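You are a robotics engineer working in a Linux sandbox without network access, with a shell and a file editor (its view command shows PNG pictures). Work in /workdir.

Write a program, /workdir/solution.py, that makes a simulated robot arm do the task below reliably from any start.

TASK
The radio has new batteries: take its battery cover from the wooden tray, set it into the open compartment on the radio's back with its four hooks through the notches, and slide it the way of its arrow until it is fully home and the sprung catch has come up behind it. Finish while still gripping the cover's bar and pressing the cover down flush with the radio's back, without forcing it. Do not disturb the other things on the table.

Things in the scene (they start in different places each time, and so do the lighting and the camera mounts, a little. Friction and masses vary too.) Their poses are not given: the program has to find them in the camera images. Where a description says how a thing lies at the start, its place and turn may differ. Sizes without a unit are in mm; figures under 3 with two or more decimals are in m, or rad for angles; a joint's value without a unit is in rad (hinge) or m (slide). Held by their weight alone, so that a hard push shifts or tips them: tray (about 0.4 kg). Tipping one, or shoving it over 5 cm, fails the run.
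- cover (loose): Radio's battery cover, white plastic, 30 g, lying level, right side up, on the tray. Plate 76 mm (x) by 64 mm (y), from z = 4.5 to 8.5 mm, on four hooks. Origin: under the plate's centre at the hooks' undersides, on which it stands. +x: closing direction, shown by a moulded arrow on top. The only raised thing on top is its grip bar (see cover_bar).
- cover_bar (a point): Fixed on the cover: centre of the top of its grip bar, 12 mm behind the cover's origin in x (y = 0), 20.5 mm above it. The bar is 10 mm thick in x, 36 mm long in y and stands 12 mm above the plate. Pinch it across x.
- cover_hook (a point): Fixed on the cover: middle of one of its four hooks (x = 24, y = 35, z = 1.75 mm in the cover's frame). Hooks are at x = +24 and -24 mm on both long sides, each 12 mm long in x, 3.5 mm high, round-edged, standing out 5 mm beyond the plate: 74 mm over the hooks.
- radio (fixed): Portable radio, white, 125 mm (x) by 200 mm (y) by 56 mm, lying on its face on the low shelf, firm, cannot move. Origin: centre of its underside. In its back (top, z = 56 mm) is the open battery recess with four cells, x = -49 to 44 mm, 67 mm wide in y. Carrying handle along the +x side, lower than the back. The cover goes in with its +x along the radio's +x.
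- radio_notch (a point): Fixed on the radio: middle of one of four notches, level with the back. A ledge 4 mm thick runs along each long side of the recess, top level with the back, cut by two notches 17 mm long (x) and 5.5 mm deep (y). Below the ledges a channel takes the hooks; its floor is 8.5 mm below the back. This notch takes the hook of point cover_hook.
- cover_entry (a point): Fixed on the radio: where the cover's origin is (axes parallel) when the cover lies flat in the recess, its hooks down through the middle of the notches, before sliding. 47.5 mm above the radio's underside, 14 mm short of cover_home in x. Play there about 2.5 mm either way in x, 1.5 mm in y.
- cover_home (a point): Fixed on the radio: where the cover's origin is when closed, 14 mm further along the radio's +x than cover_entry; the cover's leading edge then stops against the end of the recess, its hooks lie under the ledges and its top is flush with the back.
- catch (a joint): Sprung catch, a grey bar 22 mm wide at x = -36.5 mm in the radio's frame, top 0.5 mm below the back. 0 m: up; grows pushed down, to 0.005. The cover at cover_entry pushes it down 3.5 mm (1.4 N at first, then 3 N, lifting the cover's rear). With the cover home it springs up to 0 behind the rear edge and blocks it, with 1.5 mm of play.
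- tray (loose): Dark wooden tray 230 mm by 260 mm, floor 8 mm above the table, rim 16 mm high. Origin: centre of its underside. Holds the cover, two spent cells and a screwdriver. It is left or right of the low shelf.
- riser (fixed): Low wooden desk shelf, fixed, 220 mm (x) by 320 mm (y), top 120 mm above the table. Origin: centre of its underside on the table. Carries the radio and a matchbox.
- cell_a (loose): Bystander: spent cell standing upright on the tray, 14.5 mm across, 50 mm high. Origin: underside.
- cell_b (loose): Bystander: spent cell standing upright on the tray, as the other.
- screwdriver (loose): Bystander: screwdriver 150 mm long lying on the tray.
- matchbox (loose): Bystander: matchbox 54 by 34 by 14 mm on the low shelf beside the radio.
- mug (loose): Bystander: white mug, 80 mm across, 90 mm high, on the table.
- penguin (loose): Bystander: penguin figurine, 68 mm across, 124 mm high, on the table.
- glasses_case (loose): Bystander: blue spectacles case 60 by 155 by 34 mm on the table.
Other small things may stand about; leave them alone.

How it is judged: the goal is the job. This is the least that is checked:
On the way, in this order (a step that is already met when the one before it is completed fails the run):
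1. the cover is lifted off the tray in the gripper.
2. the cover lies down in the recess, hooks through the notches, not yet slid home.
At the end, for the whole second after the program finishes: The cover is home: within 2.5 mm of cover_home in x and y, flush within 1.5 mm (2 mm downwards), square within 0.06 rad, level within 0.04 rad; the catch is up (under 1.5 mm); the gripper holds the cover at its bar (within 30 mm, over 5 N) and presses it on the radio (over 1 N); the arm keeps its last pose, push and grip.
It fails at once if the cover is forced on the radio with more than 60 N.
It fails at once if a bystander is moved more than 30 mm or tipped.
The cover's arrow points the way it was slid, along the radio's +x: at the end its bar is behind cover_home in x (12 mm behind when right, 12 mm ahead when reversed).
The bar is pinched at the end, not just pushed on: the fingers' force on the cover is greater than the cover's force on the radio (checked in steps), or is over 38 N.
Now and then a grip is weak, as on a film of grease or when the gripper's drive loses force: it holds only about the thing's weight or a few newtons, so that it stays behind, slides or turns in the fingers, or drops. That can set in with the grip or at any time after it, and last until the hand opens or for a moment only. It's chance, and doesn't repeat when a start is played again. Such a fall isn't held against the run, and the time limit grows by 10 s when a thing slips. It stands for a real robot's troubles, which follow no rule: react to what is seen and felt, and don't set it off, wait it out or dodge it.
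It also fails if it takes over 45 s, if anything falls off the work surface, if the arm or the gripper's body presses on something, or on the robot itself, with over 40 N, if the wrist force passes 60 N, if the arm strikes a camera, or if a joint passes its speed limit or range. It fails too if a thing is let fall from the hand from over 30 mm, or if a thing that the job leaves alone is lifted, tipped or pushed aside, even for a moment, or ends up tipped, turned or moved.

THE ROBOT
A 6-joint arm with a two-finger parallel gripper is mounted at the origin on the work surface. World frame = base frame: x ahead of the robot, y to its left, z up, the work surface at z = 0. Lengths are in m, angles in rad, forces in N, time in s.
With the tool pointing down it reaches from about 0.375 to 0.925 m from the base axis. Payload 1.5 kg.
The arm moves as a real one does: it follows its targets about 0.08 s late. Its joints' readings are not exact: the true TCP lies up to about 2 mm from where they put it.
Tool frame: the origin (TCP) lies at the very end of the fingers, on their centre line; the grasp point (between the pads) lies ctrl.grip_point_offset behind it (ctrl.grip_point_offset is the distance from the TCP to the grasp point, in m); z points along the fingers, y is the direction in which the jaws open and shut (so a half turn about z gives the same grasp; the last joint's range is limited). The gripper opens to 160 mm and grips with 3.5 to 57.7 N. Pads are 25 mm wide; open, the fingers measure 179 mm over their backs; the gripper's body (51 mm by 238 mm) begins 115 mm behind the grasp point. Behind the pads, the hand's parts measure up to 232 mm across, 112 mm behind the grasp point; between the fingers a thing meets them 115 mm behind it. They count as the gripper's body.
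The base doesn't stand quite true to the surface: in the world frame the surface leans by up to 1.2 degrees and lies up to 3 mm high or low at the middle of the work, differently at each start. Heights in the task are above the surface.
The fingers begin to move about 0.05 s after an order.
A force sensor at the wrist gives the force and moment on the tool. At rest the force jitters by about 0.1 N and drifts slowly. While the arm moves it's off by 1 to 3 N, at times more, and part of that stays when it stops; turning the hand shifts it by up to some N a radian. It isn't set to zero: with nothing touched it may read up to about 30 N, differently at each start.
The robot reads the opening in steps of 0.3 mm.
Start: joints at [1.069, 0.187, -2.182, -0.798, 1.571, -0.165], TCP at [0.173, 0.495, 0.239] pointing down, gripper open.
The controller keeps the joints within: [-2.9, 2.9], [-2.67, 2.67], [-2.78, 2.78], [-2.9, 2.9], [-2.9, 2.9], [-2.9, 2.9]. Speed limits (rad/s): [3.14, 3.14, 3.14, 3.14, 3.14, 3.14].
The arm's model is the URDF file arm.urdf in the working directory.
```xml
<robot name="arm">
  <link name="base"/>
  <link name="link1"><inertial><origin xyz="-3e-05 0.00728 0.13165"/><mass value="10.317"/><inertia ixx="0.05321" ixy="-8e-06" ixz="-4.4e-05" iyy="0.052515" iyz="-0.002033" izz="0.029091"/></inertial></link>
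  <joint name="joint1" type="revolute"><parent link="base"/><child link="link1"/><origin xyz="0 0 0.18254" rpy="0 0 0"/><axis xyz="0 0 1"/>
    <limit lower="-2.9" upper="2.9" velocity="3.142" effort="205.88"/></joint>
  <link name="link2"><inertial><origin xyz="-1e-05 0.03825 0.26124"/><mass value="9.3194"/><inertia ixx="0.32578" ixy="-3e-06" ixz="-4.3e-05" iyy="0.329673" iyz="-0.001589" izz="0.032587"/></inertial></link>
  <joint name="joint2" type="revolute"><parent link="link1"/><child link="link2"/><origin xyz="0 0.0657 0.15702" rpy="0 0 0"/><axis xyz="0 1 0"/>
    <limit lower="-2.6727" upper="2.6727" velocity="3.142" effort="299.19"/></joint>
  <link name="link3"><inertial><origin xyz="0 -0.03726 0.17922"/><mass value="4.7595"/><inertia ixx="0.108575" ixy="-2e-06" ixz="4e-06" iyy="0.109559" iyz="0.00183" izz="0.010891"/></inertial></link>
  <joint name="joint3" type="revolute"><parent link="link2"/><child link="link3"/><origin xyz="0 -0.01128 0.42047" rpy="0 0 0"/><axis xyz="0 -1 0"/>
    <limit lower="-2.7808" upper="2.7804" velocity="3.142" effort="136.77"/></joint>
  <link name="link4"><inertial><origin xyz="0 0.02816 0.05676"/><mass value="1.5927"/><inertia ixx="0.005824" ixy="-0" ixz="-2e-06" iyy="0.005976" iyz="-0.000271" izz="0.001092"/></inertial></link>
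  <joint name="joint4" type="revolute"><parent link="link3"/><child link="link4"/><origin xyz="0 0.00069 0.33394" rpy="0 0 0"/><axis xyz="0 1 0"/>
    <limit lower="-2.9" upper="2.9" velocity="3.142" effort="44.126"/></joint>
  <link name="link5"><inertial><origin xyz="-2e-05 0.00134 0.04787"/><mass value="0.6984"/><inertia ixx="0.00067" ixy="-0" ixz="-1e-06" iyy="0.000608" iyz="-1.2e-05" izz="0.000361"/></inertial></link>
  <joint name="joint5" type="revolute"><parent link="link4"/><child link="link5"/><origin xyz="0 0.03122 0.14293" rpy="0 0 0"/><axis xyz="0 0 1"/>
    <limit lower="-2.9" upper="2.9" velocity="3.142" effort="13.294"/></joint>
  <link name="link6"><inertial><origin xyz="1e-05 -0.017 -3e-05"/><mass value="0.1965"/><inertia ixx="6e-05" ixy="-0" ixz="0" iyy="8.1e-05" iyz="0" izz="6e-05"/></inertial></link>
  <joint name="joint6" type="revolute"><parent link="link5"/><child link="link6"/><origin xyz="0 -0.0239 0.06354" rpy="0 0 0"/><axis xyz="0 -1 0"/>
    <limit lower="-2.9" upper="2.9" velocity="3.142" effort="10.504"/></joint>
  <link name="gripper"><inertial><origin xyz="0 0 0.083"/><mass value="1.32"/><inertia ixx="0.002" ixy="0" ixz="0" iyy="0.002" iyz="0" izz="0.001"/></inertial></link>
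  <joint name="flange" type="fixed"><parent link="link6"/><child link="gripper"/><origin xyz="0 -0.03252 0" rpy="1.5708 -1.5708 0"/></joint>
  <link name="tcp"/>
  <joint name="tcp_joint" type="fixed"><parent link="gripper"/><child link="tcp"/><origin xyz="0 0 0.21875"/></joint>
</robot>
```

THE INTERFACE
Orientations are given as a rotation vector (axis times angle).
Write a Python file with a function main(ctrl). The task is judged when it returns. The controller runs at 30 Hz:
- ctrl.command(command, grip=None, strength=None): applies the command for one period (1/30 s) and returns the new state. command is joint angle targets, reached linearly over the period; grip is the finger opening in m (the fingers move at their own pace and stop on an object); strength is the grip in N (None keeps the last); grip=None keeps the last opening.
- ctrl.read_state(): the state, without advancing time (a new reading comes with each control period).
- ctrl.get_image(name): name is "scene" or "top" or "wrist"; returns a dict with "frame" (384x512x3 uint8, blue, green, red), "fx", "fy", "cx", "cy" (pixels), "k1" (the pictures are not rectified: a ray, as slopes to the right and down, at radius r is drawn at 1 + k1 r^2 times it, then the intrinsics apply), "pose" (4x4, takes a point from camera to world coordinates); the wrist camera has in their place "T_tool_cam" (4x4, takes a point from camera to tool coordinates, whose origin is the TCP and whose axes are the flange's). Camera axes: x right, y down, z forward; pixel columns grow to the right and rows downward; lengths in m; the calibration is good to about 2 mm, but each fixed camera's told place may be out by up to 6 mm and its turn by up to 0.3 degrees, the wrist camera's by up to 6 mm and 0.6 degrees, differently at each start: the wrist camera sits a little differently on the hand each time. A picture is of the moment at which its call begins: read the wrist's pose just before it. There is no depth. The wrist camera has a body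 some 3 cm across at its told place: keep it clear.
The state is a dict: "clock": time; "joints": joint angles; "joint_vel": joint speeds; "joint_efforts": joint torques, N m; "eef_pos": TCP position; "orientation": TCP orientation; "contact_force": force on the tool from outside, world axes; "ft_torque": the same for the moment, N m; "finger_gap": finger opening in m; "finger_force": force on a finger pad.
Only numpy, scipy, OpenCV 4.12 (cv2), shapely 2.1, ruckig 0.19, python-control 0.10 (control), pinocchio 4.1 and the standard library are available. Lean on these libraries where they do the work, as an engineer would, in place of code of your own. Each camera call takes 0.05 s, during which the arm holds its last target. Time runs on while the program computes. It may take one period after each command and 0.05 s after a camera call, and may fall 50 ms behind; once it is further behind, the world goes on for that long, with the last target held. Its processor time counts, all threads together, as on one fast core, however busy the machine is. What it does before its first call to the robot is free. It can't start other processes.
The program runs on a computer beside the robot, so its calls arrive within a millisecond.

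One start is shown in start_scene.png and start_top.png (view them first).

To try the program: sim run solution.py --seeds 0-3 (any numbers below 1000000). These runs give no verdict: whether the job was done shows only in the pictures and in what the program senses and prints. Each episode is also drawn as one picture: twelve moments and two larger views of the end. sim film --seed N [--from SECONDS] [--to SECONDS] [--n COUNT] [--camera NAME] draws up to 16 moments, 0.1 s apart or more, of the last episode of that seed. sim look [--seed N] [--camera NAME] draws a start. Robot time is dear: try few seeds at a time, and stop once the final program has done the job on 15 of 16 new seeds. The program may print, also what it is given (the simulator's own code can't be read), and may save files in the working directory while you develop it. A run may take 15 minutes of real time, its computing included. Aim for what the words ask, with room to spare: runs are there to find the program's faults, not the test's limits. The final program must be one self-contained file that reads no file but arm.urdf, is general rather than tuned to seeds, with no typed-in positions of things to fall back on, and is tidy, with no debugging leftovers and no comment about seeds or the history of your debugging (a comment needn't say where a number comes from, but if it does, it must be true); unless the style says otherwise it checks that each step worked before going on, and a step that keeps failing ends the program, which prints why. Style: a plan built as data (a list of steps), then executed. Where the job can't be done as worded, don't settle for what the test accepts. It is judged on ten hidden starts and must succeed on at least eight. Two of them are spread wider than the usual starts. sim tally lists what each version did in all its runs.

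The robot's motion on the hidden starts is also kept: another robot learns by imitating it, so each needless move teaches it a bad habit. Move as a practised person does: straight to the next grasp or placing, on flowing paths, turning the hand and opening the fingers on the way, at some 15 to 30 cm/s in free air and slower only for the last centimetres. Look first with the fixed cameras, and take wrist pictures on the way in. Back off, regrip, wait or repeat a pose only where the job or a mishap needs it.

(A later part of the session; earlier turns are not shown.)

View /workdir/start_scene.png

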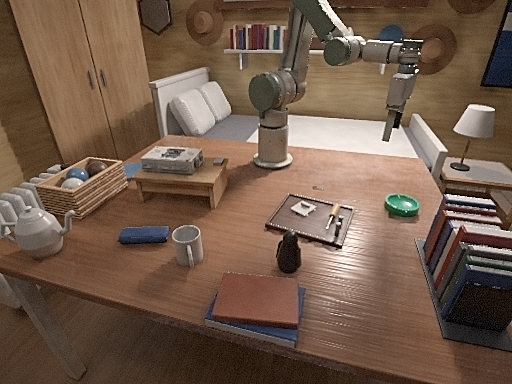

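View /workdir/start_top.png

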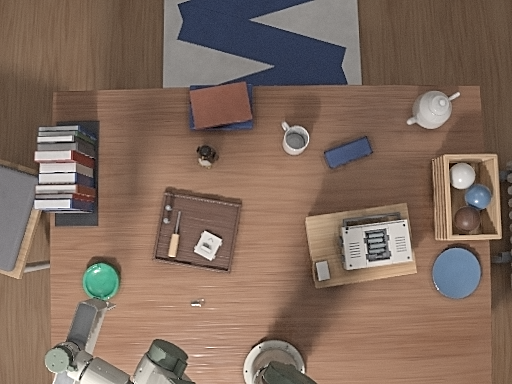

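```bash
cd /workdir; cat > dev/rec.py <<'E'
import pickle,time,sys,os,traceback,numpy as np
sys.path.insert(0,'/workdir')
import solution as S
class Rec:
    def __init__(s,c): s.c=c;s.log=[];s.job=None;s.hook=None
    def snap(s):
        j=s.job
        if j is None or j.belief is None: return None
        return dict(poses=dict(j.belief.poses),held=j.belief.held,zero=j.arm.zero.copy(),target=j.arm.target,aim=j.aim.copy(),sd=np.sqrt(np.diag(j.belief.covariance)),step=sys._getframe(1).f_back and [f.name for f in map(lambda c:type('F',(),{'name':c}),stack())])
    def command(s,q,grip=None,strength=None):
        if s.hook: grip,strength=s.hook(s,grip,strength)
        r=s.c.command(q,grip=grip,strength=strength);s.log.append(('cmd',np.array(q),r,s.snap2()));return r
    def snap2(s):
        j=s.job
        if j is None or j.belief is None: return None
        return dict(poses=dict(j.belief.poses),held=j.belief.held,zero=j.arm.zero.copy(),target=j.arm.target,aim=j.aim.copy(),sd=np.sqrt(np.diag(j.belief.covariance)),step=stack())
    def read_state(s): return s.c.read_state()
    def get_image(s,n):
        st=s.c.read_state();r=s.c.get_image(n);s.log.append(('img',n,st,r,s.snap2()));return r
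def stack():
    f=sys._getframe();o=[]
    while f:
        if f.f_code.co_qualname.startswith('Job.'):o.append(f.f_code.co_name)
        f=f.f_back
    return o[-1] if o else ''
def main(ctrl,hook=None):
    np.set_printoptions(precision=4,suppress=True,linewidth=160)
    r=Rec(ctrl);r.hook=hook;init=S.Job.__init__
    def i2(self,c): init(self,c);r.job=self
    S.Job.__init__=i2
    try:
        S.main(r)
        for _ in range(30): r.command(r.job.arm.joints)
        r.get_image('wrist')
    except Exception: traceback.print_exc(file=sys.stdout)
    f='data/run_%d.pkl'%len([x for x in os.listdir('data') if x.startswith('run_')]);print(f)
    pickle.dump(r.log,open(f,'wb'))
E
cat > dev/show.py <<'E'
import sys;sys.path[:0]=['dev','.']
from common import *
import solution as S
log=pickle.load(open(f'data/run_{sys.argv[1]}.pkl','rb'));t0=float(sys.argv[2]) if len(sys.argv)>2 else 0;ev=int(sys.argv[3]) if len(sys.argv)>3 else 1
np.set_printoptions(precision=1,floatmode='fixed',sign=' ')
O=[];prev=None
for i,e in enumerate(log):
    if e[0]=='cmd':
        _,q,s,n=e
        if n is None: continue
        T=S.pose(s['eef_pos'],s['orientation']);P=n['poses']
        v=0 if prev is None else np.linalg.norm(s['eef_pos']-prev['eef_pos'])/(s['clock']-prev['clock']);prev=s
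        if s['clock']<t0 or i%ev:continue
        if n['held']:
            X=S.inv(P['radio'])@T@P['cover'];o=(X[:3,3]-S.ENTRY)*1e3;rot=S.pin.log3(X[:3,:3])*1e3;R=P['radio'][:3,:3]
        else:
            X=S.inv(P['cover'])@T;o=X[:3,3]*1e3;rot=0*o;R=P['cover'][:3,:3]
        print('%.2f %-6s v%.2f'%(s['clock'],n['step'],v),o,rot,'aim',n['aim']*1e3,'load',-R.T@(s['contact_force']-n['zero']),'M',R.T@s['ft_torque']*100,'gap %.1f ff %.1f'%(s['finger_gap']*1e3,s['finger_force']))
    elif e[1]=='wrist':
        _,_,s,im,n0=e
        nx=[x[-1] for x in log[i+1:i+2]] or [n0];n=nx[0]
        if n is None: continue
        T=S.pose(s['eef_pos'],s['orientation']);P=n['poses'];pic=S.Picture(im);C=S.inv(P['camera'])
        if n0: print('PIC %.2f'%s['clock'],*[(k[:3],S.gap_between(P[k],n0['poses'][k])*1e3) for k in P],'\n   sd',n['sd']*1e3)
        a=cv2.resize(im['frame'],None,fx=2.5,fy=2.5,interpolation=cv2.INTER_CUBIC)
        for sh,V,col in((S.pad_shape(s['finger_gap']),C,(0,255,0)),(S.COVER,C@(np.eye(4) if n['held'] else S.inv(T))@P['cover'],(0,0,255)),(S.RADIO,C@S.inv(T)@P['radio'],(255,0,0))):
            for u in pic.project(S.moved(V,sh[:,:3])): cv2.circle(a,tuple(int(x) for x in((u+.5)*2.5-.5).round()),1,col,-1)
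        a=a[200:780,380:900].copy();cv2.putText(a,'%.2f'%s['clock'],(5,25),0,.8,(0,255,255),2)
        if s['clock']>=t0 or len(sys.argv)<5:O.append(a)
O=O[:16]
while len(O)%4:O.append(O[0]*0)
cv2.imwrite('/tmp/a.png',np.vstack([np.hstack(O[i:i+4]) for i in range(0,len(O),4)]))
E
sim run dev/rec.py --seeds 1 && python3 dev/show.py 0
```

View /tmp/a.png

```text
seed 1: ran (14.56 s, 0.12 s of it while the program computed)
  peaks (forces smoothed over 0.04 s; joint_speed as a share of its limit): {'wrist_N': 17.6, 'joint_speed': 0.34}
  printed:
    survey 0.0 {'camera': array([[ 0.0083, -0.9777, -0.2098,  0.0692],
           [ 1.    ,  0.0078,  0.0033,  0.011 ],
           [-0.0016, -0.2098,  0.9777, -0.1962],
           [ 0.    ,  0.    ,  0.    ,  1.    ]]), 'cover': array([[ 0.9782, -0.2077,  0.    ,  0.5738],
           [ 0.2077,  0.9782,  0.    ,  0.0989],
           [ 0.    ,  0.    ,  1.    ,  0.008 ],
           [ 0.    ,  0.    ,  0.    ,  1.    ]]), 'radio': array([[ 0.994 , -0.109 ,  0.    ,  0.5622],
           [ 0.109 ,  0.994 ,  0.    , -0.3015],
           [ 0.    ,  0.    ,  1.    ,  0.12  ],
           [ 0.    ,  0.    ,  0.    ,  1.    ]])}
    reach 3.9417 {'camera': array([[ 0.0074, -0.9775, -0.2107,  0.0694],
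           [ 1.    ,  0.0073,  0.0011,  0.0115],
           [ 0.0005, -0.2107,  0.9776, -0.1962],
           [ 0.    ,  0.    ,  0.    ,  1.    ]]), 'cover': array([[ 0.9768, -0.2142, -0.0014,  0.5762],
           [ 0.2142,  0.9768,  0.0074,  0.0919],
           [-0.0002, -0.0075,  1.    ,  0.0052],
           [ 0.    ,  0.    ,  0.    ,  1.    ]]), 'radio': array([[ 0.994 , -0.109 , -0.0013,  0.562 ],
           [ 0.109 ,  0.994 ,  0.0073, -0.3006],
           [ 0.0005, -0.0074,  1.    ,  0.1202],
           [ 0.    ,  0.    ,  0.    ,  1.    ]])}
    pinch 4.1417 {'camera': array([[ 0.0074, -0.9775, -0.2107,  0.0694],
           [ 1.    ,  0.0073,  0.0011,  0.0115],
           [ 0.0005, -0.2107,  0.9776, -0.1962],
           [ 0.    ,  0.    ,  0.    ,  1.    ]]), 'cover': array([[ 0.    ,  1.    , -0.0012,  0.0005],
           [ 1.    ,  0.    ,  0.    ,  0.012 ],
           [ 0.    , -0.0012, -1.    ,  0.0111],
           [ 0.    ,  0.    ,  0.    ,  1.    ]]), 'radio': array([[ 0.994 , -0.109 , -0.0013,  0.562 ],
           [ 0.109 ,  0.994 ,  0.0073, -0.3006],
           [ 0.0005, -0.0074,  1.    ,  0.1202],
           [ 0.    ,  0.    ,  0.    ,  1.    ]])}
    carry 6.9917 {'camera': array([[ 0.005 , -0.9778, -0.2096,  0.0692],
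           [ 1.    ,  0.005 ,  0.0005,  0.0117],
           [ 0.0006, -0.2096,  0.9778, -0.1963],
           [ 0.    ,  0.    ,  0.    ,  1.    ]]), 'cover': array([[ 0.0015,  1.    , -0.002 ,  0.0008],
           [ 1.    , -0.0015,  0.0002,  0.012 ],
           [ 0.0001, -0.002 , -1.    ,  0.0113],
           [ 0.    ,  0.    ,  0.    ,  1.    ]]), 'radio': array([[ 0.9938, -0.1112, -0.0041,  0.5668],
           [ 0.1113,  0.9938,  0.0053, -0.3099],
           [ 0.0035, -0.0058,  1.    ,  0.1191],
           [ 0.    ,  0.    ,  0.    ,  1.    ]])}
    seat 9.0917 {'camera': array([[ 0.005 , -0.9778, -0.2096,  0.0692],
           [ 1.    ,  0.005 ,  0.0005,  0.0117],
           [ 0.0006, -0.2096,  0.9778, -0.1963],
           [ 0.    ,  0.    ,  0.    ,  1.    ]]), 'cover': array([[ 0.0015,  1.    , -0.002 ,  0.0008],
           [ 1.    , -0.0015,  0.0002,  0.012 ],
           [ 0.0001, -0.002 , -1.    ,  0.0113],
           [ 0.    ,  0.    ,  0.    ,  1.    ]]), 'radio': array([[ 0.9938, -0.1112, -0.0041,  0.5668],
           [ 0.1113,  0.9938,  0.0053, -0.3099],
           [ 0.0035, -0.0058,  1.    ,  0.1191],
           [ 0.    ,  0.    ,  0.    ,  1.    ]])}
    slide 12.2083 {'camera': array([[ 0.005 , -0.9778, -0.2096,  0.0692],
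           [ 1.    ,  0.005 ,  0.0005,  0.0117],
           [ 0.0006, -0.2096,  0.9778, -0.1963],
           [ 0.    ,  0.    ,  0.    ,  1.    ]]), 'cover': array([[ 0.0015,  1.    , -0.002 ,  0.0008],
           [ 1.    , -0.0015,  0.0002,  0.012 ],
           [ 0.0001, -0.002 , -1.    ,  0.0113],
           [ 0.    ,  0.    ,  0.    ,  1.    ]]), 'radio': array([[ 0.9938, -0.1112, -0.0041,  0.5668],
           [ 0.1113,  0.9938,  0.0053, -0.3099],
           [ 0.0035, -0.0058,  1.    ,  0.1191],
           [ 0.    ,  0.    ,  0.    ,  1.    ]])}
    data/run_0.pkl
seed 1 drawn, picture: /workdir/pics/film_4_1.png
1 run
0.26 reach  v0.00 [-313.2  466.7  225.7] [-0.0  0.0  0.0] aim [ 0.0  0.0  0.0] load [ 0.1 -0.0  0.1] M [-10.3   6.3 -11.0] gap 159.9 ff 0.0
0.29 reach  v0.00 [-313.2  466.6  225.7] [-0.0  0.0  0.0] aim [ 0.0  0.0  0.0] load [-0.5 -0.7 -0.9] M [ -2.2   0.1 -10.2] gap 159.2 ff 0.0
0.33 reach  v0.04 [-313.9  465.7  224.9] [-0.0  0.0  0.0] aim [ 0.0  0.0  0.0] load [-0.8 -0.7 -1.6] M [ -3.6  -0.7 -10.7] gap 155.5 ff 0.0
0.36 reach  v0.08 [-315.3  464.2  223.2] [-0.0  0.0  0.0] aim [ 0.0  0.0  0.0] load [ 0.5  0.5  0.6] M [-12.8   7.9 -10.9] gap 150.4 ff 0.0
0.39 reach  v0.06 [-316.4  463.1  221.9] [-0.0  0.0  0.0] aim [ 0.0  0.0  0.0] load [ 1.5  0.1  1.7] M [ -9.6  17.7 -10.5] gap 144.2 ff 0.0
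0.42 reach  v0.02 [-316.0  462.5  221.8] [-0.0  0.0  0.0] aim [ 0.0  0.0  0.0] load [ 0.9 -0.4  1.1] M [ -6.7  12.7 -10.0] gap 138.1 ff 0.0
0.46 reach  v0.05 [-314.8  462.0  222.5] [-0.0  0.0  0.0] aim [ 0.0  0.0  0.0] load [ 0.6 -0.6  0.2] M [ -5.2   9.5 -10.4] gap 131.3 ff 0.0
0.49 reach  v0.06 [-313.1  461.2  223.4] [-0.0  0.0  0.0] aim [ 0.0  0.0  0.0] load [ 0.5 -1.3 -0.5] M [ 1.6  9.7 -9.9] gap 124.8 ff 0.0
0.53 reach  v0.08 [-311.1  459.5  224.1] [-0.0  0.0  0.0] aim [ 0.0  0.0  0.0] load [ 0.6 -1.8 -0.5] M [  2.5  10.9 -11.1] gap 118.0 ff 0.0
0.56 reach  v0.11 [-308.7  456.7  224.6] [-0.0  0.0  0.0] aim [ 0.0  0.0  0.0] load [-0.1 -1.4 -0.6] M [  1.5   9.6 -10.7] gap 111.2 ff 0.0
0.59 reach  v0.14 [-305.9  453.1  224.9] [-0.0  0.0  0.0] aim [ 0.0  0.0  0.0] load [ 0.4 -1.2 -0.1] M [  1.2  10.6 -10.6] gap 104.3 ff 0.0
0.62 reach  v0.17 [-302.7  448.4  225.0] [-0.0  0.0  0.0] aim [ 0.0  0.0  0.0] load [ 0.5 -1.4  0.1] M [  1.0  10.1 -10.4] gap 97.9 ff 0.0
0.66 reach  v0.20 [-299.2  443.0  225.0] [-0.0  0.0  0.0] aim [ 0.0  0.0  0.0] load [ 0.2 -0.7  0.4] M [ -1.4  10.3 -11.0] gap 91.0 ff 0.0
0.69 reach  v0.22 [-295.4  436.8  225.0] [-0.0  0.0  0.0] aim [ 0.0  0.0  0.0] load [ 0.3 -0.7  0.8] M [ -2.1  10.3 -10.8] gap 84.2 ff 0.0
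0.72 reach  v0.24 [-291.1  430.0  224.9] [-0.0  0.0  0.0] aim [ 0.0  0.0  0.0] load [ 0.4 -0.3  1.3] M [ -3.8   9.5 -11.2] gap 77.4 ff 0.0
0.76 reach  v0.26 [-286.5  422.8  225.0] [-0.0  0.0  0.0] aim [ 0.0  0.0  0.0] load [-0.1 -0.5  1.0] M [ -4.4   8.3 -10.4] gap 70.6 ff 0.0
0.79 reach  v0.27 [-281.6  415.3  225.0] [-0.0  0.0  0.0] aim [ 0.0  0.0  0.0] load [ 0.0 -0.0 -0.0] M [ -5.5   6.8 -10.7] gap 63.8 ff 0.0
0.82 reach  v0.28 [-276.6  407.5  225.1] [-0.0  0.0  0.0] aim [ 0.0  0.0  0.0] load [ 0.1  0.2  0.2] M [ -8.2   6.8 -10.6] gap 57.3 ff 0.0
0.86 reach  v0.28 [-271.5  399.6  225.1] [-0.0  0.0  0.0] aim [ 0.0  0.0  0.0] load [ 0.2  0.1  0.5] M [ -9.1   5.2 -10.2] gap 50.5 ff 0.0
0.89 reach  v0.28 [-266.4  391.7  225.2] [-0.0  0.0  0.0] aim [ 0.0  0.0  0.0] load [-0.1  0.6 -0.2] M [ -9.8   4.7 -10.3] gap 43.6 ff 0.0
0.93 reach  v0.28 [-261.3  383.9  225.3] [-0.0  0.0  0.0] aim [ 0.0  0.0  0.0] load [ 0.3  0.2  0.5] M [-10.1   4.8 -10.3] gap 37.2 ff 0.0
0.96 reach  v0.28 [-256.3  376.1  225.3] [-0.0  0.0  0.0] aim [ 0.0  0.0  0.0] load [-0.9  0.6  0.4] M [-10.9   5.2 -10.3] gap 33.4 ff 0.0
0.99 reach  v0.28 [-251.2  368.3  225.4] [-0.0  0.0  0.0] aim [ 0.0  0.0  0.0] load [-0.3  0.5 -0.3] M [-9.6  5.6 -9.3] gap 31.7 ff 0.0
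1.02 reach  v0.28 [-246.2  360.6  225.4] [-0.0  0.0  0.0] aim [ 0.0  0.0  0.0] load [ 0.1  0.4 -0.2] M [-10.8   4.8  -8.9] gap 31.0 ff 0.0
1.06 reach  v0.28 [-241.2  352.8  225.4] [-0.0  0.0  0.0] aim [ 0.0  0.0  0.0] load [ 0.6  0.4 -0.6] M [-10.5   4.7  -9.8] gap 30.3 ff 0.0
1.09 reach  v0.28 [-236.2  345.1  225.5] [-0.0  0.0  0.0] aim [ 0.0  0.0  0.0] load [ 0.4 -0.3 -0.2] M [-9.3  5.9 -9.5] gap 30.3 ff 0.0
1.12 reach  v0.28 [-231.2  337.4  225.5] [-0.0  0.0  0.0] aim [ 0.0  0.0  0.0] load [ 0.0  0.2  0.2] M [-9.3  6.3 -9.2] gap 30.0 ff 0.0
1.16 reach  v0.28 [-226.3  329.7  225.5] [-0.0  0.0  0.0] aim [ 0.0  0.0  0.0] load [ 0.4  0.5  0.8] M [-9.5  3.8 -8.9] gap 30.0 ff 0.0
1.19 reach  v0.27 [-221.3  322.0  225.5] [-0.0  0.0  0.0] aim [ 0.0  0.0  0.0] load [-0.1  0.1  0.3] M [-10.2   4.7  -9.3] gap 30.0 ff 0.0
1.23 reach  v0.27 [-216.4  314.3  225.5] [-0.0  0.0  0.0] aim [ 0.0  0.0  0.0] load [ 0.1 -0.1 -0.2] M [-10.1   4.9  -8.1] gap 30.0 ff 0.0
1.26 reach  v0.27 [-211.4  306.7  225.5] [-0.0  0.0  0.0] aim [ 0.0  0.0  0.0] load [-0.6 -0.4  0.0] M [-9.3  3.9 -9.0] gap 30.0 ff 0.0
1.29 reach  v0.27 [-206.5  299.0  225.6] [-0.0  0.0  0.0] aim [ 0.0  0.0  0.0] load [-0.3  0.2 -1.0] M [-10.8   3.8  -8.4] gap 30.0 ff 0.0
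1.32 reach  v0.27 [-201.6  291.4  225.6] [-0.0  0.0  0.0] aim [ 0.0  0.0  0.0] load [-0.7  0.1 -0.5] M [-11.0   3.6  -8.1] gap 30.0 ff 0.0
1.36 reach  v0.27 [-196.6  283.7  225.6] [-0.0  0.0  0.0] aim [ 0.0  0.0  0.0] load [-0.8  0.2 -0.5] M [-11.1   4.9  -7.2] gap 30.0 ff 0.0
1.39 reach  v0.27 [-191.7  276.1  225.6] [-0.0  0.0  0.0] aim [ 0.0  0.0  0.0] load [-1.0 -0.2  0.1] M [-9.8  5.6 -8.2] gap 30.0 ff 0.0
1.43 reach  v0.27 [-186.8  268.4  225.6] [-0.0  0.0  0.0] aim [ 0.0  0.0  0.0] load [-1.7 -0.2  0.5] M [-9.9  3.9 -8.7] gap 30.0 ff 0.0
1.46 reach  v0.27 [-181.9  260.7  225.7] [-0.0  0.0  0.0] aim [ 0.0  0.0  0.0] load [-1.1 -0.7  0.7] M [-10.0   2.4  -7.1] gap 30.0 ff 0.0
1.49 reach  v0.27 [-177.1  253.1  225.8] [-0.0  0.0  0.0] aim [ 0.0  0.0  0.0] load [-0.3 -0.1 -0.7] M [-12.2   3.8  -8.0] gap 30.0 ff 0.0
1.52 reach  v0.27 [-172.5  245.4  225.7] [-0.0  0.0  0.0] aim [ 0.0  0.0  0.0] load [-0.3  0.0 -0.5] M [-10.4   4.0  -8.5] gap 30.0 ff 0.0
1.56 reach  v0.27 [-167.8  237.7  225.5] [-0.0  0.0  0.0] aim [ 0.0  0.0  0.0] load [ 0.2 -0.2  0.0] M [-10.6   6.5  -8.1] gap 30.0 ff 0.0
1.59 reach  v0.27 [-163.1  230.0  225.3] [-0.0  0.0  0.0] aim [ 0.0  0.0  0.0] load [ 0.2 -0.9  0.8] M [-12.5   4.7  -7.5] gap 30.0 ff 0.0
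1.62 reach  v0.27 [-158.2  222.4  225.4] [-0.0  0.0  0.0] aim [ 0.0  0.0  0.0] load [ 0.1 -0.6  0.5] M [-10.3   4.5  -7.0] gap 30.0 ff 0.0
1.66 reach  v0.27 [-153.2  214.8  225.4] [-0.0  0.0  0.0] aim [ 0.0  0.0  0.0] load [-0.1 -0.9  0.4] M [-10.4   3.8  -6.6] gap 30.0 ff 0.0
1.69 reach  v0.27 [-148.2  207.1  225.5] [-0.0  0.0  0.0] aim [ 0.0  0.0  0.0] load [-0.0  0.3 -0.0] M [-11.0   3.4  -7.8] gap 30.0 ff 0.0
1.73 reach  v0.27 [-143.3  199.5  225.5] [-0.0  0.0  0.0] aim [ 0.0  0.0  0.0] load [ 0.4  0.1 -0.1] M [-9.6  2.4 -7.1] gap 30.0 ff 0.0
1.76 reach  v0.27 [-138.3  191.8  225.4] [-0.0  0.0  0.0] aim [ 0.0  0.0  0.0] load [ 0.3  0.1 -0.1] M [-11.2   4.4  -6.5] gap 30.0 ff 0.0
1.79 reach  v0.27 [-133.4  184.2  225.4] [-0.0  0.0  0.0] aim [ 0.0  0.0  0.0] load [ 0.4 -0.8 -0.5] M [-10.9   4.3  -6.3] gap 30.0 ff 0.0
1.82 reach  v0.27 [-128.4  176.5  225.5] [-0.0  0.0  0.0] aim [ 0.0  0.0  0.0] load [-0.8 -0.3 -1.0] M [-11.9   4.2  -5.4] gap 30.0 ff 0.0
1.86 reach  v0.27 [-123.4  168.9  225.5] [-0.0  0.0  0.0] aim [ 0.0  0.0  0.0] load [-0.3 -0.3 -1.7] M [-10.7   5.0  -6.3] gap 30.0 ff 0.0
1.89 reach  v0.27 [-118.3  161.3  225.6] [-0.0  0.0  0.0] aim [ 0.0  0.0  0.0] load [-0.0  0.1 -0.7] M [-10.4   4.5  -5.5] gap 30.0 ff 0.0
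1.93 reach  v0.28 [-113.2  153.6  225.7] [-0.0  0.0  0.0] aim [ 0.0  0.0  0.0] load [-1.0  0.2 -0.3] M [-11.2   2.9  -5.6] gap 30.0 ff 0.0
1.96 reach  v0.28 [-108.2  146.0  225.8] [-0.0  0.0  0.0] aim [ 0.0  0.0  0.0] load [-0.4 -0.0  0.2] M [-11.1   3.1  -5.1] gap 30.0 ff 0.0
1.99 reach  v0.27 [-103.2  138.3  225.7] [-0.0  0.0  0.0] aim [ 0.0  0.0  0.0] load [-0.2 -0.1  0.1] M [-12.2   3.7  -5.9] gap 30.0 ff 0.0
2.02 reach  v0.27 [-98.3 130.6 225.7] [-0.0  0.0  0.0] aim [ 0.0  0.0  0.0] load [-0.1  0.1  0.3] M [-11.6   4.4  -5.1] gap 30.0 ff 0.0
2.06 reach  v0.28 [-93.2 123.0 225.5] [-0.0  0.0  0.0] aim [ 0.0  0.0  0.0] load [ 0.3 -0.2 -0.3] M [-12.2   3.7  -4.4] gap 30.0 ff 0.0
2.09 reach  v0.28 [-88.2 115.3 225.1] [-0.0  0.0  0.0] aim [ 0.0  0.0  0.0] load [-1.0  0.0 -0.3] M [-11.8   2.0  -5.1] gap 30.0 ff 0.0
2.12 reach  v0.27 [-83.3 107.6 224.3] [-0.0  0.0  0.0] aim [ 0.0  0.0  0.0] load [-0.2 -0.9 -0.6] M [-12.8   3.6  -3.8] gap 30.0 ff 0.0
2.16 reach  v0.27 [-78.4 100.0 223.1] [-0.0  0.0  0.0] aim [ 0.0  0.0  0.0] load [-1.0 -0.3  0.2] M [-11.6   4.2  -5.1] gap 30.0 ff 0.0
2.19 reach  v0.28 [-73.5  92.4 221.5] [-0.0  0.0  0.0] aim [ 0.0  0.0  0.0] load [-1.3 -0.7  0.1] M [-12.2   2.7  -4.0] gap 30.0 ff 0.0
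2.23 reach  v0.28 [-68.5  84.8 219.6] [-0.0  0.0  0.0] aim [ 0.0  0.0  0.0] load [-1.7 -0.1 -0.3] M [-12.9   2.2  -6.0] gap 30.0 ff 0.0
2.26 reach  v0.28 [-63.5  77.3 217.2] [-0.0  0.0  0.0] aim [ 0.0  0.0  0.0] load [-1.3 -0.2 -0.6] M [-13.5   2.6  -4.2] gap 30.0 ff 0.0
2.29 reach  v0.28 [-58.7  69.9 214.3] [-0.0  0.0  0.0] aim [ 0.0  0.0  0.0] load [-1.1  0.1 -1.2] M [-14.5   1.4  -4.8] gap 30.0 ff 0.0
2.33 reach  v0.28 [-53.9  62.7 210.8] [-0.0  0.0  0.0] aim [ 0.0  0.0  0.0] load [-0.6  0.4 -1.0] M [-13.9   1.5  -3.9] gap 30.0 ff 0.0
2.36 reach  v0.28 [-49.3  55.7 206.7] [-0.0  0.0  0.0] aim [ 0.0  0.0  0.0] load [-0.2  0.3 -1.0] M [-14.9   0.5  -3.6] gap 30.0 ff 0.0
2.39 reach  v0.28 [-44.9  48.9 202.1] [-0.0  0.0  0.0] aim [ 0.0  0.0  0.0] load [-0.8  0.2 -1.2] M [-15.2   0.5  -4.7] gap 30.0 ff 0.0
2.42 reach  v0.28 [-40.7  42.4 196.8] [-0.0  0.0  0.0] aim [ 0.0  0.0  0.0] load [-0.1  0.9 -0.6] M [-16.5  -0.0  -3.7] gap 30.0 ff 0.0
2.46 reach  v0.28 [-36.7  36.3 190.9] [-0.0  0.0  0.0] aim [ 0.0  0.0  0.0] load [-0.3  0.7 -0.4] M [-17.2  -0.4  -3.4] gap 30.0 ff 0.0
2.49 reach  v0.28 [-33.0  30.6 184.4] [-0.0  0.0  0.0] aim [ 0.0  0.0  0.0] load [-0.8  0.2 -0.4] M [-18.0  -1.2  -4.8] gap 30.0 ff 0.0
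2.52 reach  v0.28 [-29.6  25.4 177.3] [-0.0  0.0  0.0] aim [ 0.0  0.0  0.0] load [-0.1 -0.1 -1.0] M [-16.9   1.0  -3.7] gap 30.0 ff 0.0
PIC 2.52 ('cam', array([-0.1, -0.0, -0.1, -0.1,  0.5, -0.0])) ('cov', array([ 2.6, -6.3, -2.2, -5.4,  0.5,  6.3])) ('rad', array([ 0.1,  0.6,  0.0, -5.4,  0.4,  0.0])) 
   sd [  1.0   0.9   0.5   3.9   4.1   2.6   0.7   1.1   2.2  10.2  11.6   5.8   8.1   8.1   3.8  10.2  11.7  50.0]
2.61 reach  v0.30 [-24.1  19.9 158.2] [-0.0  0.0  0.0] aim [ 0.0  0.0  0.0] load [-5.5  1.8  1.0] M [-30.2 -50.0  -4.5] gap 30.0 ff 0.0
2.64 reach  v0.27 [-26.0  16.9 149.9] [-0.0  0.0  0.0] aim [ 0.0  0.0  0.0] load [ 3.9  3.0  5.6] M [-39.8  44.1  -4.7] gap 30.0 ff 0.0
2.67 reach  v0.19 [-22.7  15.9 144.7] [-0.0  0.0  0.0] aim [ 0.0  0.0  0.0] load [ 4.7 -2.4 -2.0] M [ 7.8 47.0 -3.6] gap 30.0 ff 0.0
2.71 reach  v0.28 [-16.2  12.9 138.5] [-0.0  0.0  0.0] aim [ 0.0  0.0  0.0] load [-4.9 -3.0 -5.2] M [ 24.2 -43.5  -3.3] gap 30.0 ff 0.0
2.74 reach  v0.34 [-14.3   7.3 129.0] [-0.0  0.0  0.0] aim [ 0.0  0.0  0.0] load [-1.9  2.3 -3.3] M [-29.8 -20.3  -5.3] gap 30.0 ff 0.0
PIC 2.74 ('cam', array([ 0.1,  0.2,  0.1,  0.9, -0.7,  0.5])) ('cov', array([-0.1, -0.4, -0.5, -1.7, -1.2,  0.3])) ('rad', array([-0.1,  0.2,  0.2, -1.7, -1.1,  0.0])) 
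   sd [  0.8   0.8   0.5   3.5   3.4   2.6   0.5   0.8   1.5   9.4  11.1   4.3   8.1   8.1   3.7   9.4  11.2  50.0]
2.83 reach  v0.34 [-14.5   2.4 101.3] [-0.0  0.0  0.0] aim [ 0.0  0.0  0.0] load [-4.6 -0.4  4.2] M [ -6.4 -44.1  -3.9] gap 30.0 ff 0.0
2.86 reach  v0.27 [-18.0   1.3  93.0] [-0.0  0.0  0.0] aim [ 0.0  0.0  0.0] load [ 4.9  1.2  7.8] M [-23.8  52.3  -4.5] gap 30.0 ff 0.0
< truncated lines 147-351 >
... [ 2.9 -1.8 -8.2] M [26.1 92.1 -7.4] gap 9.5 ff 44.7
9.62 slide  v0.02 [ 8.2 -1.7 -1.8] [-3.5 -0.9 -1.8] aim [10.7  0.4 -2.6] load [ 2.8 -1.4 -8.0] M [23.7 89.5 -7.4] gap 9.5 ff 44.6
9.66 slide  v0.02 [ 8.9 -1.7 -1.8] [-3.4 -1.1 -1.8] aim [11.3  0.4 -2.6] load [ 2.0 -0.6 -6.8] M [ 5.3 65.1 -6.2] gap 9.5 ff 44.4
9.69 slide  v0.03 [ 9.8 -1.7 -1.7] [-3.2 -1.7 -1.6] aim [11.8  0.4 -2.6] load [ 0.2 -0.2 -5.5] M [-9.3 31.4 -5.0] gap 9.5 ff 44.1
9.72 slide  v0.03 [10.7 -1.6 -1.7] [-3.0 -2.3 -1.5] aim [12.2  0.4 -2.6] load [-0.6  0.4 -4.5] M [-18.6   3.0  -3.3] gap 9.5 ff 43.9
9.76 slide  v0.03 [11.5 -1.4 -1.7] [-2.5 -3.0 -1.4] aim [12.6  0.4 -2.7] load [-1.4 -0.1 -4.3] M [-16.0 -14.0  -4.6] gap 9.5 ff 43.7
9.79 slide  v0.01 [11.9 -1.4 -1.8] [-2.9 -2.3 -1.4] aim [13.0  0.4 -2.7] load [ 0.5 -0.3 -6.1] M [-4.0 25.2 -5.9] gap 9.5 ff 44.2
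9.82 slide  v0.01 [12.2 -1.4 -1.8] [-2.8 -2.1 -1.4] aim [13.3  0.4 -2.7] load [ 0.1  0.0 -5.2] M [-16.7  14.6  -4.8] gap 9.5 ff 44.0
9.86 slide  v0.01 [12.7 -1.4 -1.8] [-2.7 -2.2 -1.4] aim [13.6  0.4 -2.7] load [ 0.4 -0.5 -6.1] M [-1.5 27.0 -5.2] gap 9.5 ff 43.9
9.89 slide  v0.00 [12.8 -1.4 -1.9] [-3.1 -1.4 -1.2] aim [13.8  0.4 -2.7] load [ 2.0 -1.1 -7.4] M [12.5 66.4 -6.0] gap 9.5 ff 44.3
9.93 slide  v0.00 [12.9 -1.4 -1.9] [-3.2 -1.0 -1.4] aim [14.1  0.4 -2.7] load [ 2.4 -1.0 -7.1] M [ 7.4 68.7 -5.7] gap 9.5 ff 44.3
9.96 slide  v0.01 [13.1 -1.5 -1.9] [-3.3 -1.0 -1.5] aim [14.3  0.4 -2.7] load [ 2.4 -0.9 -7.6] M [10.2 72.9 -6.3] gap 9.5 ff 44.4
9.99 slide  v0.00 [13.3 -1.5 -1.9] [-3.4 -0.9 -1.5] aim [14.5  0.4 -2.7] load [ 2.4 -0.7 -7.0] M [ 3.9 69.9 -6.3] gap 9.5 ff 44.3
10.03 slide  v0.00 [13.4 -1.6 -1.9] [-3.6 -0.7 -1.5] aim [14.7  0.4 -2.7] load [ 2.2 -0.5 -6.9] M [-1.0 69.4 -5.5] gap 9.5 ff 44.3
10.06 slide  v0.01 [13.6 -1.6 -1.9] [-3.6 -0.7 -1.5] aim [14.9  0.4 -2.7] load [ 2.1 -0.5 -7.0] M [-0.9 68.8 -6.9] gap 9.5 ff 44.3
10.09 slide  v0.00 [13.8 -1.6 -1.9] [-3.6 -0.6 -1.6] aim [15.1  0.4 -2.7] load [ 2.1 -0.4 -6.9] M [-2.9 68.8 -5.7] gap 9.5 ff 44.3
10.12 slide  v0.01 [14.0 -1.6 -1.9] [-3.7 -0.6 -1.6] aim [15.3  0.4 -2.7] load [ 2.2 -0.4 -7.1] M [-1.8 71.1 -5.7] gap 9.5 ff 44.3
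10.16 slide  v0.01 [14.1 -1.6 -2.0] [-3.7 -0.5 -1.6] aim [15.5  0.4 -2.7] load [ 2.3 -0.3 -7.1] M [-1.9 71.1 -6.6] gap 9.5 ff 44.3
10.19 slide  v0.01 [14.3 -1.7 -2.0] [-3.7 -0.4 -1.7] aim [15.7  0.4 -2.7] load [ 2.7 -1.1 -7.9] M [11.0 87.8 -6.8] gap 9.5 ff 44.4
10.22 slide  v0.00 [14.3 -1.7 -2.0] [-3.8  0.0 -1.9] aim [15.9  0.5 -2.7] load [ 3.8 -1.5 -8.7] M [ 24.9 110.6  -8.9] gap 9.5 ff 44.4
10.26 slide  v0.00 [14.3 -1.7 -2.0] [-3.9  0.5 -2.0] aim [16.1  0.5 -2.7] load [ 4.7 -2.0 -9.7] M [ 39.9 135.4 -10.4] gap 9.5 ff 44.5
10.29 slide  v0.00 [14.3 -1.7 -2.0] [-4.1  1.0 -2.2] aim [16.3  0.5 -2.7] load [  5.4  -2.5 -10.6] M [ 51.8 157.1 -11.3] gap 9.5 ff 44.7
10.32 slide  v0.00 [14.4 -1.7 -2.1] [-4.2  1.5 -2.2] aim [16.5  0.5 -2.6] load [  6.2  -2.8 -11.2] M [ 60.6 174.4 -12.2] gap 9.5 ff 44.7
10.36 slide  v0.00 [14.4 -1.7 -2.1] [-4.3  1.9 -2.4] aim [16.7  0.5 -2.6] load [  7.1  -3.4 -12.0] M [ 73.3 195.9 -13.8] gap 9.5 ff 44.8
10.39 slide  v0.00 [14.4 -1.7 -2.1] [-4.4  2.4 -2.5] aim [16.9  0.6 -2.5] load [  7.8  -3.6 -12.3] M [ 77.6 210.4 -13.0] gap 9.5 ff 44.8
10.43 slide  v0.00 [14.4 -1.7 -2.1] [-4.5  2.9 -2.6] aim [17.1  0.6 -2.5] load [  8.2  -3.8 -12.6] M [ 82.3 222.9 -14.9] gap 9.5 ff 44.9
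10.46 slide  v0.00 [14.4 -1.7 -2.1] [-4.7  3.4 -2.7] aim [17.3  0.6 -2.4] load [  8.7  -3.9 -12.8] M [ 85.8 234.7 -15.6] gap 9.5 ff 44.9
10.49 slide  v0.00 [14.4 -1.7 -2.2] [-4.8  4.0 -2.8] aim [17.5  0.7 -2.4] load [  9.6  -4.4 -13.7] M [ 98.8 257.2 -15.6] gap 9.5 ff 44.9
10.53 slide  v0.00 [14.4 -1.7 -2.2] [-4.9  4.5 -2.8] aim [17.4  0.7 -2.3] load [  9.9  -4.3 -13.4] M [ 96.5 262.1 -16.2] gap 9.5 ff 45.0
10.56 slide  v0.00 [14.4 -1.7 -2.2] [-5.0  4.9 -2.8] aim [17.3  0.8 -2.2] load [ 10.3  -4.4 -13.6] M [ 98.9 273.2 -16.5] gap 9.5 ff 44.9
10.59 slide  v0.00 [14.4 -1.7 -2.2] [-5.1  5.1 -2.8] aim [17.3  0.8 -2.2] load [ 10.2  -4.2 -13.5] M [ 92.3 269.1 -16.3] gap 9.5 ff 44.9
10.62 slide  v0.00 [14.4 -1.7 -2.2] [-5.0  5.0 -2.9] aim [17.2  0.9 -2.1] load [ 10.0  -4.1 -13.6] M [ 92.7 266.1 -16.5] gap 9.5 ff 44.9
10.66 slide  v0.00 [14.4 -1.7 -2.2] [-5.0  5.0 -2.9] aim [17.1  0.9 -2.0] load [ 10.1  -4.3 -13.7] M [ 93.1 267.0 -16.6] gap 9.5 ff 44.9
10.69 slide  v0.00 [14.4 -1.7 -2.2] [-5.0  5.0 -2.9] aim [17.0  0.9 -2.0] load [ 10.0  -4.1 -13.6] M [ 91.5 265.4 -15.7] gap 9.5 ff 44.9
10.72 slide  v0.00 [14.4 -1.7 -2.2] [-5.0  5.1 -2.9] aim [17.0  1.0 -1.9] load [ 10.0  -4.0 -13.5] M [ 89.4 264.7 -16.1] gap 9.5 ff 44.9
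10.76 slide  v0.00 [14.4 -1.7 -2.2] [-5.0  5.0 -2.9] aim [16.9  1.0 -1.8] load [  9.8  -3.9 -13.1] M [ 85.4 258.4 -15.2] gap 9.5 ff 44.9
10.79 slide  v0.00 [14.4 -1.7 -2.2] [-4.9  5.0 -2.9] aim [16.8  1.1 -1.8] load [  9.1  -3.3 -12.2] M [ 72.5 241.8 -15.1] gap 9.5 ff 44.8
10.82 slide  v0.00 [14.4 -1.7 -2.2] [-4.9  5.0 -2.9] aim [16.8  1.1 -1.7] load [  8.5  -2.8 -11.0] M [ 57.3 225.9 -14.5] gap 9.5 ff 44.8
10.86 slide  v0.00 [14.4 -1.7 -2.1] [-4.9  5.0 -2.9] aim [16.7  1.1 -1.7] load [  7.8  -2.3 -10.0] M [ 46.0 211.1 -14.5] gap 9.5 ff 44.8
10.89 slide  v0.00 [14.4 -1.7 -2.1] [-4.9  4.9 -2.9] aim [16.7  1.1 -1.7] load [ 7.2 -1.7 -9.1] M [ 33.3 195.9 -14.7] gap 9.5 ff 44.7
10.93 slide  v0.00 [14.4 -1.7 -2.1] [-4.9  4.9 -2.9] aim [16.6  1.2 -1.6] load [ 6.5 -1.1 -8.4] M [ 18.3 180.8 -15.1] gap 9.5 ff 44.7
10.96 slide  v0.00 [14.3 -1.7 -2.1] [-4.9  4.8 -3.0] aim [16.6  1.2 -1.6] load [ 5.9 -0.8 -7.9] M [  7.7 168.6 -14.9] gap 9.5 ff 44.7
10.99 slide  v0.00 [14.3 -1.7 -2.1] [-4.9  4.8 -3.0] aim [16.6  1.2 -1.6] load [ 5.6 -0.4 -7.5] M [  0.7 161.0 -13.7] gap 9.5 ff 44.7
11.03 slide  v0.00 [14.3 -1.7 -2.1] [-4.9  4.7 -3.0] aim [16.5  1.2 -1.6] load [ 5.3 -0.2 -7.3] M [ -4.9 154.0 -14.2] gap 9.5 ff 44.7
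11.06 slide  v0.00 [14.3 -1.7 -2.1] [-4.9  4.7 -3.0] aim [16.5  1.2 -1.6] load [ 5.2 -0.0 -7.0] M [ -8.4 148.0 -15.1] gap 9.5 ff 44.7
11.09 slide  v0.00 [14.3 -1.7 -2.1] [-4.9  4.7 -3.0] aim [16.5  1.2 -1.6] load [ 5.0  0.2 -6.9] M [-12.3 145.3 -13.8] gap 9.5 ff 44.7
11.12 slide  v0.00 [14.3 -1.7 -2.1] [-4.9  4.7 -3.0] aim [16.5  1.2 -1.6] load [ 4.8  0.2 -6.8] M [-14.8 141.7 -15.5] gap 9.5 ff 44.7
11.16 slide  v0.00 [14.3 -1.7 -2.1] [-4.9  4.7 -3.0] aim [16.5  1.2 -1.6] load [ 4.7  0.3 -6.6] M [-17.1 138.3 -14.4] gap 9.5 ff 44.7
PIC 11.16 ('cam', array([ 0.0,  0.0,  0.0, -0.0,  0.0, -0.0])) ('cov', array([ 0.0,  0.0,  0.0,  0.0,  0.0, -0.0])) ('rad', array([ 0.0,  0.0,  0.0, -0.0, -0.0,  0.0])) 
   sd [ 0.5  0.7  0.5  2.2  2.4  1.9  0.2  0.6  0.6  4.8  2.0  1.7  0.5  0.6  0.7  4.3  8.5  2.8]
11.24 slide  v0.00 [14.3 -1.7 -2.1] [-4.9  4.7 -3.0] aim [16.5  1.2 -1.6] load [ 4.6  0.4 -6.5] M [-21.1 135.3 -14.6] gap 9.5 ff 44.7
11.28 slide  v0.00 [14.3 -1.7 -2.1] [-4.9  4.6 -3.0] aim [16.5  1.2 -1.6] load [ 4.6  0.4 -6.6] M [-20.0 134.9 -14.8] gap 9.5 ff 44.7
11.31 slide  v0.00 [14.3 -1.7 -2.1] [-4.9  4.7 -3.0] aim [16.5  1.2 -1.6] load [ 4.6  0.5 -6.6] M [-21.0 135.5 -14.5] gap 9.5 ff 44.7
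11.34 slide  v0.00 [14.3 -1.7 -2.1] [-5.0  4.6 -3.0] aim [16.5  1.2 -1.6] load [ 4.6  0.5 -6.5] M [-21.6 135.5 -14.3] gap 9.5 ff 44.7
11.38 slide  v0.00 [14.3 -1.7 -2.1] [-4.9  4.7 -3.0] aim [16.5  1.2 -1.6] load [ 4.4  0.5 -6.6] M [-20.3 134.0 -14.8] gap 9.5 ff 44.7
11.41 slide  v0.00 [14.3 -1.7 -2.1] [-4.9  4.7 -3.0] aim [16.5  1.2 -1.6] load [ 4.5  0.5 -6.5] M [-21.8 135.0 -13.9] gap 9.5 ff 44.7
11.44 slide  v0.00 [14.3 -1.7 -2.1] [-4.9  4.7 -3.0] aim [16.5  1.2 -1.6] load [ 4.5  0.6 -6.6] M [-21.2 135.5 -14.9] gap 9.5 ff 44.7
11.47 slide  v0.00 [14.3 -1.7 -2.1] [-4.9  4.6 -3.0] aim [16.5  1.2 -1.6] load [ 4.6  0.5 -6.6] M [-20.6 135.7 -14.2] gap 9.5 ff 44.7
11.51 slide  v0.00 [14.3 -1.7 -2.1] [-4.9  4.7 -3.0] aim [16.5  1.2 -1.6] load [ 4.6  0.5 -6.6] M [-21.3 136.2 -14.4] gap 9.5 ff 44.7
11.54 slide  v0.00 [14.3 -1.7 -2.1] [-4.9  4.7 -3.0] aim [16.5  1.2 -1.6] load [ 4.6  0.4 -6.6] M [-21.3 134.7 -14.7] gap 9.5 ff 44.7
11.57 slide  v0.00 [14.3 -1.7 -2.1] [-4.9  4.7 -3.0] aim [16.5  1.2 -1.6] load [ 4.5  0.5 -6.6] M [-21.5 134.7 -14.5] gap 9.5 ff 44.7
11.61 slide  v0.00 [14.3 -1.7 -2.1] [-4.9  4.7 -3.0] aim [16.5  1.2 -1.6] load [ 4.6  0.5 -6.6] M [-21.2 135.6 -14.7] gap 9.5 ff 44.7
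11.64 slide  v0.00 [14.3 -1.7 -2.1] [-4.9  4.7 -3.0] aim [16.5  1.2 -1.6] load [ 4.5  0.5 -6.6] M [-20.3 135.3 -14.6] gap 9.5 ff 44.7
11.68 slide  v0.00 [14.3 -1.7 -2.1] [-4.9  4.7 -3.0] aim [16.5  1.2 -1.6] load [ 4.5  0.6 -6.6] M [-21.2 135.5 -14.2] gap 9.5 ff 44.7
11.71 slide  v0.00 [14.3 -1.7 -2.1] [-4.9  4.7 -3.0] aim [16.5  1.2 -1.6] load [ 4.5  0.5 -6.6] M [-21.5 136.0 -14.2] gap 9.5 ff 44.7
11.74 slide  v0.00 [14.3 -1.7 -2.1] [-5.0  4.7 -3.0] aim [16.5  1.2 -1.6] load [ 4.5  0.5 -6.6] M [-20.9 135.1 -13.9] gap 9.5 ff 44.7
11.78 slide  v0.00 [14.3 -1.7 -2.1] [-5.0  4.6 -3.0] aim [16.5  1.2 -1.6] load [ 4.5  0.5 -6.6] M [-20.9 135.4 -14.1] gap 9.5 ff 44.7
11.81 slide  v0.00 [14.3 -1.7 -2.1] [-4.9  4.7 -3.0] aim [16.5  1.2 -1.6] load [ 4.6  0.5 -6.5] M [-20.6 135.5 -14.0] gap 9.5 ff 44.7
11.84 slide  v0.00 [14.3 -1.7 -2.1] [-4.9  4.7 -3.0] aim [16.5  1.2 -1.6] load [ 4.6  0.6 -6.6] M [-21.2 135.2 -14.2] gap 9.5 ff 44.7
11.88 slide  v0.00 [14.3 -1.7 -2.1] [-4.9  4.7 -3.0] aim [16.5  1.2 -1.6] load [ 4.5  0.5 -6.6] M [-20.8 135.2 -15.3] gap 9.5 ff 44.7
11.91 slide  v0.00 [14.3 -1.7 -2.1] [-4.9  4.7 -3.0] aim [16.5  1.2 -1.6] load [ 4.6  0.5 -6.6] M [-21.3 134.6 -13.9] gap 9.5 ff 44.7
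11.94 slide  v0.00 [14.3 -1.7 -2.1] [-4.9  4.6 -3.0] aim [16.5  1.2 -1.6] load [ 4.6  0.5 -6.6] M [-20.5 135.2 -14.6] gap 9.5 ff 44.7
11.97 slide  v0.00 [14.3 -1.7 -2.1] [-4.9  4.7 -3.0] aim [16.5  1.2 -1.6] load [ 4.6  0.5 -6.6] M [-20.9 135.9 -14.7] gap 9.5 ff 44.7
12.01 slide  v0.00 [14.3 -1.7 -2.1] [-4.9  4.7 -3.0] aim [16.5  1.2 -1.6] load [ 4.6  0.6 -6.6] M [-20.7 135.6 -13.4] gap 9.5 ff 44.7
12.04 slide  v0.00 [14.3 -1.7 -2.1] [-4.9  4.7 -3.0] aim [16.5  1.2 -1.6] load [ 4.5  0.6 -6.6] M [-21.0 135.5 -14.4] gap 9.5 ff 44.7
12.07 slide  v0.00 [14.3 -1.7 -2.1] [-4.9  4.7 -3.0] aim [16.5  1.2 -1.6] load [ 4.6  0.5 -6.5] M [-22.0 135.5 -13.8] gap 9.5 ff 44.7
12.11 slide  v0.00 [14.3 -1.7 -2.1] [-4.9  4.6 -3.0] aim [16.5  1.2 -1.6] load [ 4.6  0.6 -6.6] M [-20.5 135.2 -14.7] gap 9.5 ff 44.7
12.14 slide  v0.00 [14.3 -1.7 -2.1] [-4.9  4.6 -3.0] aim [16.5  1.2 -1.6] load [ 4.6  0.5 -6.6] M [-20.7 135.6 -14.2] gap 9.5 ff 44.7
12.18 slide  v0.00 [14.3 -1.7 -2.1] [-4.9  4.7 -3.0] aim [16.5  1.2 -1.6] load [ 4.7  0.5 -6.6] M [-21.0 135.1 -14.2] gap 9.5 ff 44.7
12.21 slide  v0.00 [14.3 -1.7 -2.1] [-4.9  4.7 -3.0] aim [16.5  1.2 -1.6] load [ 4.6  0.4 -6.6] M [-20.7 135.2 -14.1] gap 9.5 ff 44.7
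12.24        v0.00 [14.3 -1.7 -2.1] [-4.9  4.7 -3.0] aim [16.5  1.2 -1.6] load [ 4.6  0.5 -6.7] M [-20.9 134.3 -14.1] gap 9.5 ff 44.7
12.28        v0.00 [14.3 -1.7 -2.1] [-5.0  4.7 -3.0] aim [16.5  1.2 -1.6] load [ 4.6  0.5 -6.6] M [-21.0 134.9 -13.7] gap 9.5 ff 44.7
12.31        v0.00 [14.3 -1.7 -2.1] [-4.9  4.6 -3.0] aim [16.5  1.2 -1.6] load [ 4.6  0.4 -6.6] M [-20.7 134.9 -13.5] gap 9.5 ff 44.7
12.34        v0.00 [14.3 -1.7 -2.1] [-4.9  4.6 -3.0] aim [16.5  1.2 -1.6] load [ 4.6  0.6 -6.5] M [-20.9 134.5 -14.7] gap 9.5 ff 44.7
12.38        v0.00 [14.3 -1.7 -2.1] [-4.9  4.7 -3.0] aim [16.5  1.2 -1.6] load [ 4.6  0.6 -6.5] M [-21.8 134.4 -14.9] gap 9.5 ff 44.7
12.41        v0.00 [14.3 -1.7 -2.1] [-4.9  4.7 -3.0] aim [16.5  1.2 -1.6] load [ 4.6  0.5 -6.6] M [-19.8 135.2 -14.6] gap 9.5 ff 44.7
12.44        v0.00 [14.3 -1.7 -2.1] [-4.9  4.7 -3.0] aim [16.5  1.2 -1.6] load [ 4.5  0.5 -6.6] M [-21.0 134.3 -14.4] gap 9.5 ff 44.7
12.47        v0.00 [14.3 -1.7 -2.1] [-4.9  4.7 -3.0] aim [16.5  1.2 -1.6] load [ 4.6  0.5 -6.6] M [-21.7 135.4 -13.9] gap 9.5 ff 44.7
12.51        v0.00 [14.3 -1.7 -2.1] [-4.9  4.7 -3.0] aim [16.5  1.2 -1.6] load [ 4.5  0.5 -6.6] M [-19.7 135.2 -13.6] gap 9.5 ff 44.7
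12.54        v0.00 [14.3 -1.7 -2.1] [-5.0  4.6 -3.0] aim [16.5  1.2 -1.6] load [ 4.6  0.5 -6.6] M [-20.7 134.6 -13.1] gap 9.5 ff 44.7
12.57        v0.00 [14.3 -1.7 -2.1] [-4.9  4.7 -3.0] aim [16.5  1.2 -1.6] load [ 4.6  0.5 -6.7] M [-21.9 135.6 -13.5] gap 9.5 ff 44.7
12.61        v0.00 [14.3 -1.7 -2.1] [-4.9  4.7 -3.0] aim [16.5  1.2 -1.6] load [ 4.6  0.5 -6.6] M [-21.3 134.9 -14.6] gap 9.5 ff 44.7
12.64        v0.00 [14.3 -1.7 -2.1] [-4.9  4.7 -3.0] aim [16.5  1.2 -1.6] load [ 4.6  0.5 -6.6] M [-21.6 135.4 -14.5] gap 9.5 ff 44.7
12.68        v0.00 [14.3 -1.7 -2.1] [-4.9  4.6 -3.0] aim [16.5  1.2 -1.6] load [ 4.5  0.5 -6.7] M [-20.5 135.7 -14.2] gap 9.5 ff 44.7
12.71        v0.00 [14.3 -1.7 -2.1] [-4.9  4.7 -3.0] aim [16.5  1.2 -1.6] load [ 4.5  0.5 -6.7] M [-20.8 135.8 -13.4] gap 9.5 ff 44.7
12.74        v0.00 [14.3 -1.7 -2.1] [-4.9  4.7 -3.0] aim [16.5  1.2 -1.6] load [ 4.6  0.6 -6.7] M [-21.2 134.7 -14.3] gap 9.5 ff 44.7
12.78        v0.00 [14.3 -1.7 -2.1] [-4.9  4.7 -3.0] aim [16.5  1.2 -1.6] load [ 4.5  0.5 -6.6] M [-21.6 135.8 -14.6] gap 9.5 ff 44.7
12.81        v0.00 [14.3 -1.7 -2.1] [-4.9  4.7 -3.0] aim [16.5  1.2 -1.6] load [ 4.6  0.5 -6.6] M [-20.8 135.2 -13.1] gap 9.5 ff 44.7
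12.84        v0.00 [14.3 -1.7 -2.1] [-4.9  4.6 -3.0] aim [16.5  1.2 -1.6] load [ 4.5  0.5 -6.6] M [-21.1 134.8 -14.6] gap 9.5 ff 44.7
12.88        v0.00 [14.3 -1.7 -2.1] [-4.9  4.7 -3.0] aim [16.5  1.2 -1.6] load [ 4.6  0.4 -6.6] M [-20.3 135.4 -13.8] gap 9.5 ff 44.7
12.91        v0.00 [14.3 -1.7 -2.1] [-4.9  4.7 -3.0] aim [16.5  1.2 -1.6] load [ 4.6  0.5 -6.6] M [-20.8 136.3 -14.0] gap 9.5 ff 44.7
12.94        v0.00 [14.3 -1.7 -2.1] [-4.9  4.7 -3.0] aim [16.5  1.2 -1.6] load [ 4.6  0.5 -6.6] M [-21.7 134.7 -13.7] gap 9.5 ff 44.7
12.97        v0.00 [14.3 -1.7 -2.1] [-4.9  4.6 -3.0] aim [16.5  1.2 -1.6] load [ 4.5  0.6 -6.6] M [-20.7 135.2 -14.1] gap 9.5 ff 44.7
13.01        v0.00 [14.3 -1.7 -2.1] [-4.9  4.7 -3.0] aim [16.5  1.2 -1.6] load [ 4.6  0.5 -6.6] M [-21.1 135.4 -15.2] gap 9.5 ff 44.7
13.04        v0.00 [14.3 -1.7 -2.1] [-4.9  4.7 -3.0] aim [16.5  1.2 -1.6] load [ 4.6  0.5 -6.6] M [-20.5 135.0 -13.7] gap 9.5 ff 44.7
13.07        v0.00 [14.3 -1.7 -2.1] [-4.9  4.7 -3.0] aim [16.5  1.2 -1.6] load [ 4.6  0.4 -6.7] M [-20.6 135.1 -14.1] gap 9.5 ff 44.7
13.11        v0.00 [14.3 -1.7 -2.1] [-4.9  4.6 -3.0] aim [16.5  1.2 -1.6] load [ 4.6  0.4 -6.7] M [-20.7 135.9 -13.7] gap 9.5 ff 44.7
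13.14        v0.00 [14.3 -1.7 -2.1] [-4.9  4.7 -3.0] aim [16.5  1.2 -1.6] load [ 4.6  0.5 -6.7] M [-20.4 135.7 -14.2] gap 9.5 ff 44.7
13.18        v0.00 [14.3 -1.7 -2.1] [-4.9  4.7 -3.0] aim [16.5  1.2 -1.6] load [ 4.6  0.5 -6.6] M [-21.1 135.2 -14.0] gap 9.5 ff 44.7
13.21        v0.00 [14.3 -1.7 -2.1] [-4.9  4.7 -3.0] aim [16.5  1.2 -1.6] load [ 4.6  0.5 -6.7] M [-21.1 134.7 -14.6] gap 9.5 ff 44.7
PIC 13.21 ('cam', array([ 0.0,  0.0,  0.0, -0.0,  0.0, -0.0])) ('cov', array([ 0.0,  0.0,  0.0,  0.0,  0.0, -0.0])) ('rad', array([ 0.0,  0.0,  0.0, -0.0, -0.0,  0.0])) 
   sd [ 0.5  0.7  0.5  2.2  2.4  1.9  0.2  0.6  0.6  4.8  2.0  1.7  0.5  0.6  0.7  4.3  8.5  2.8]
```

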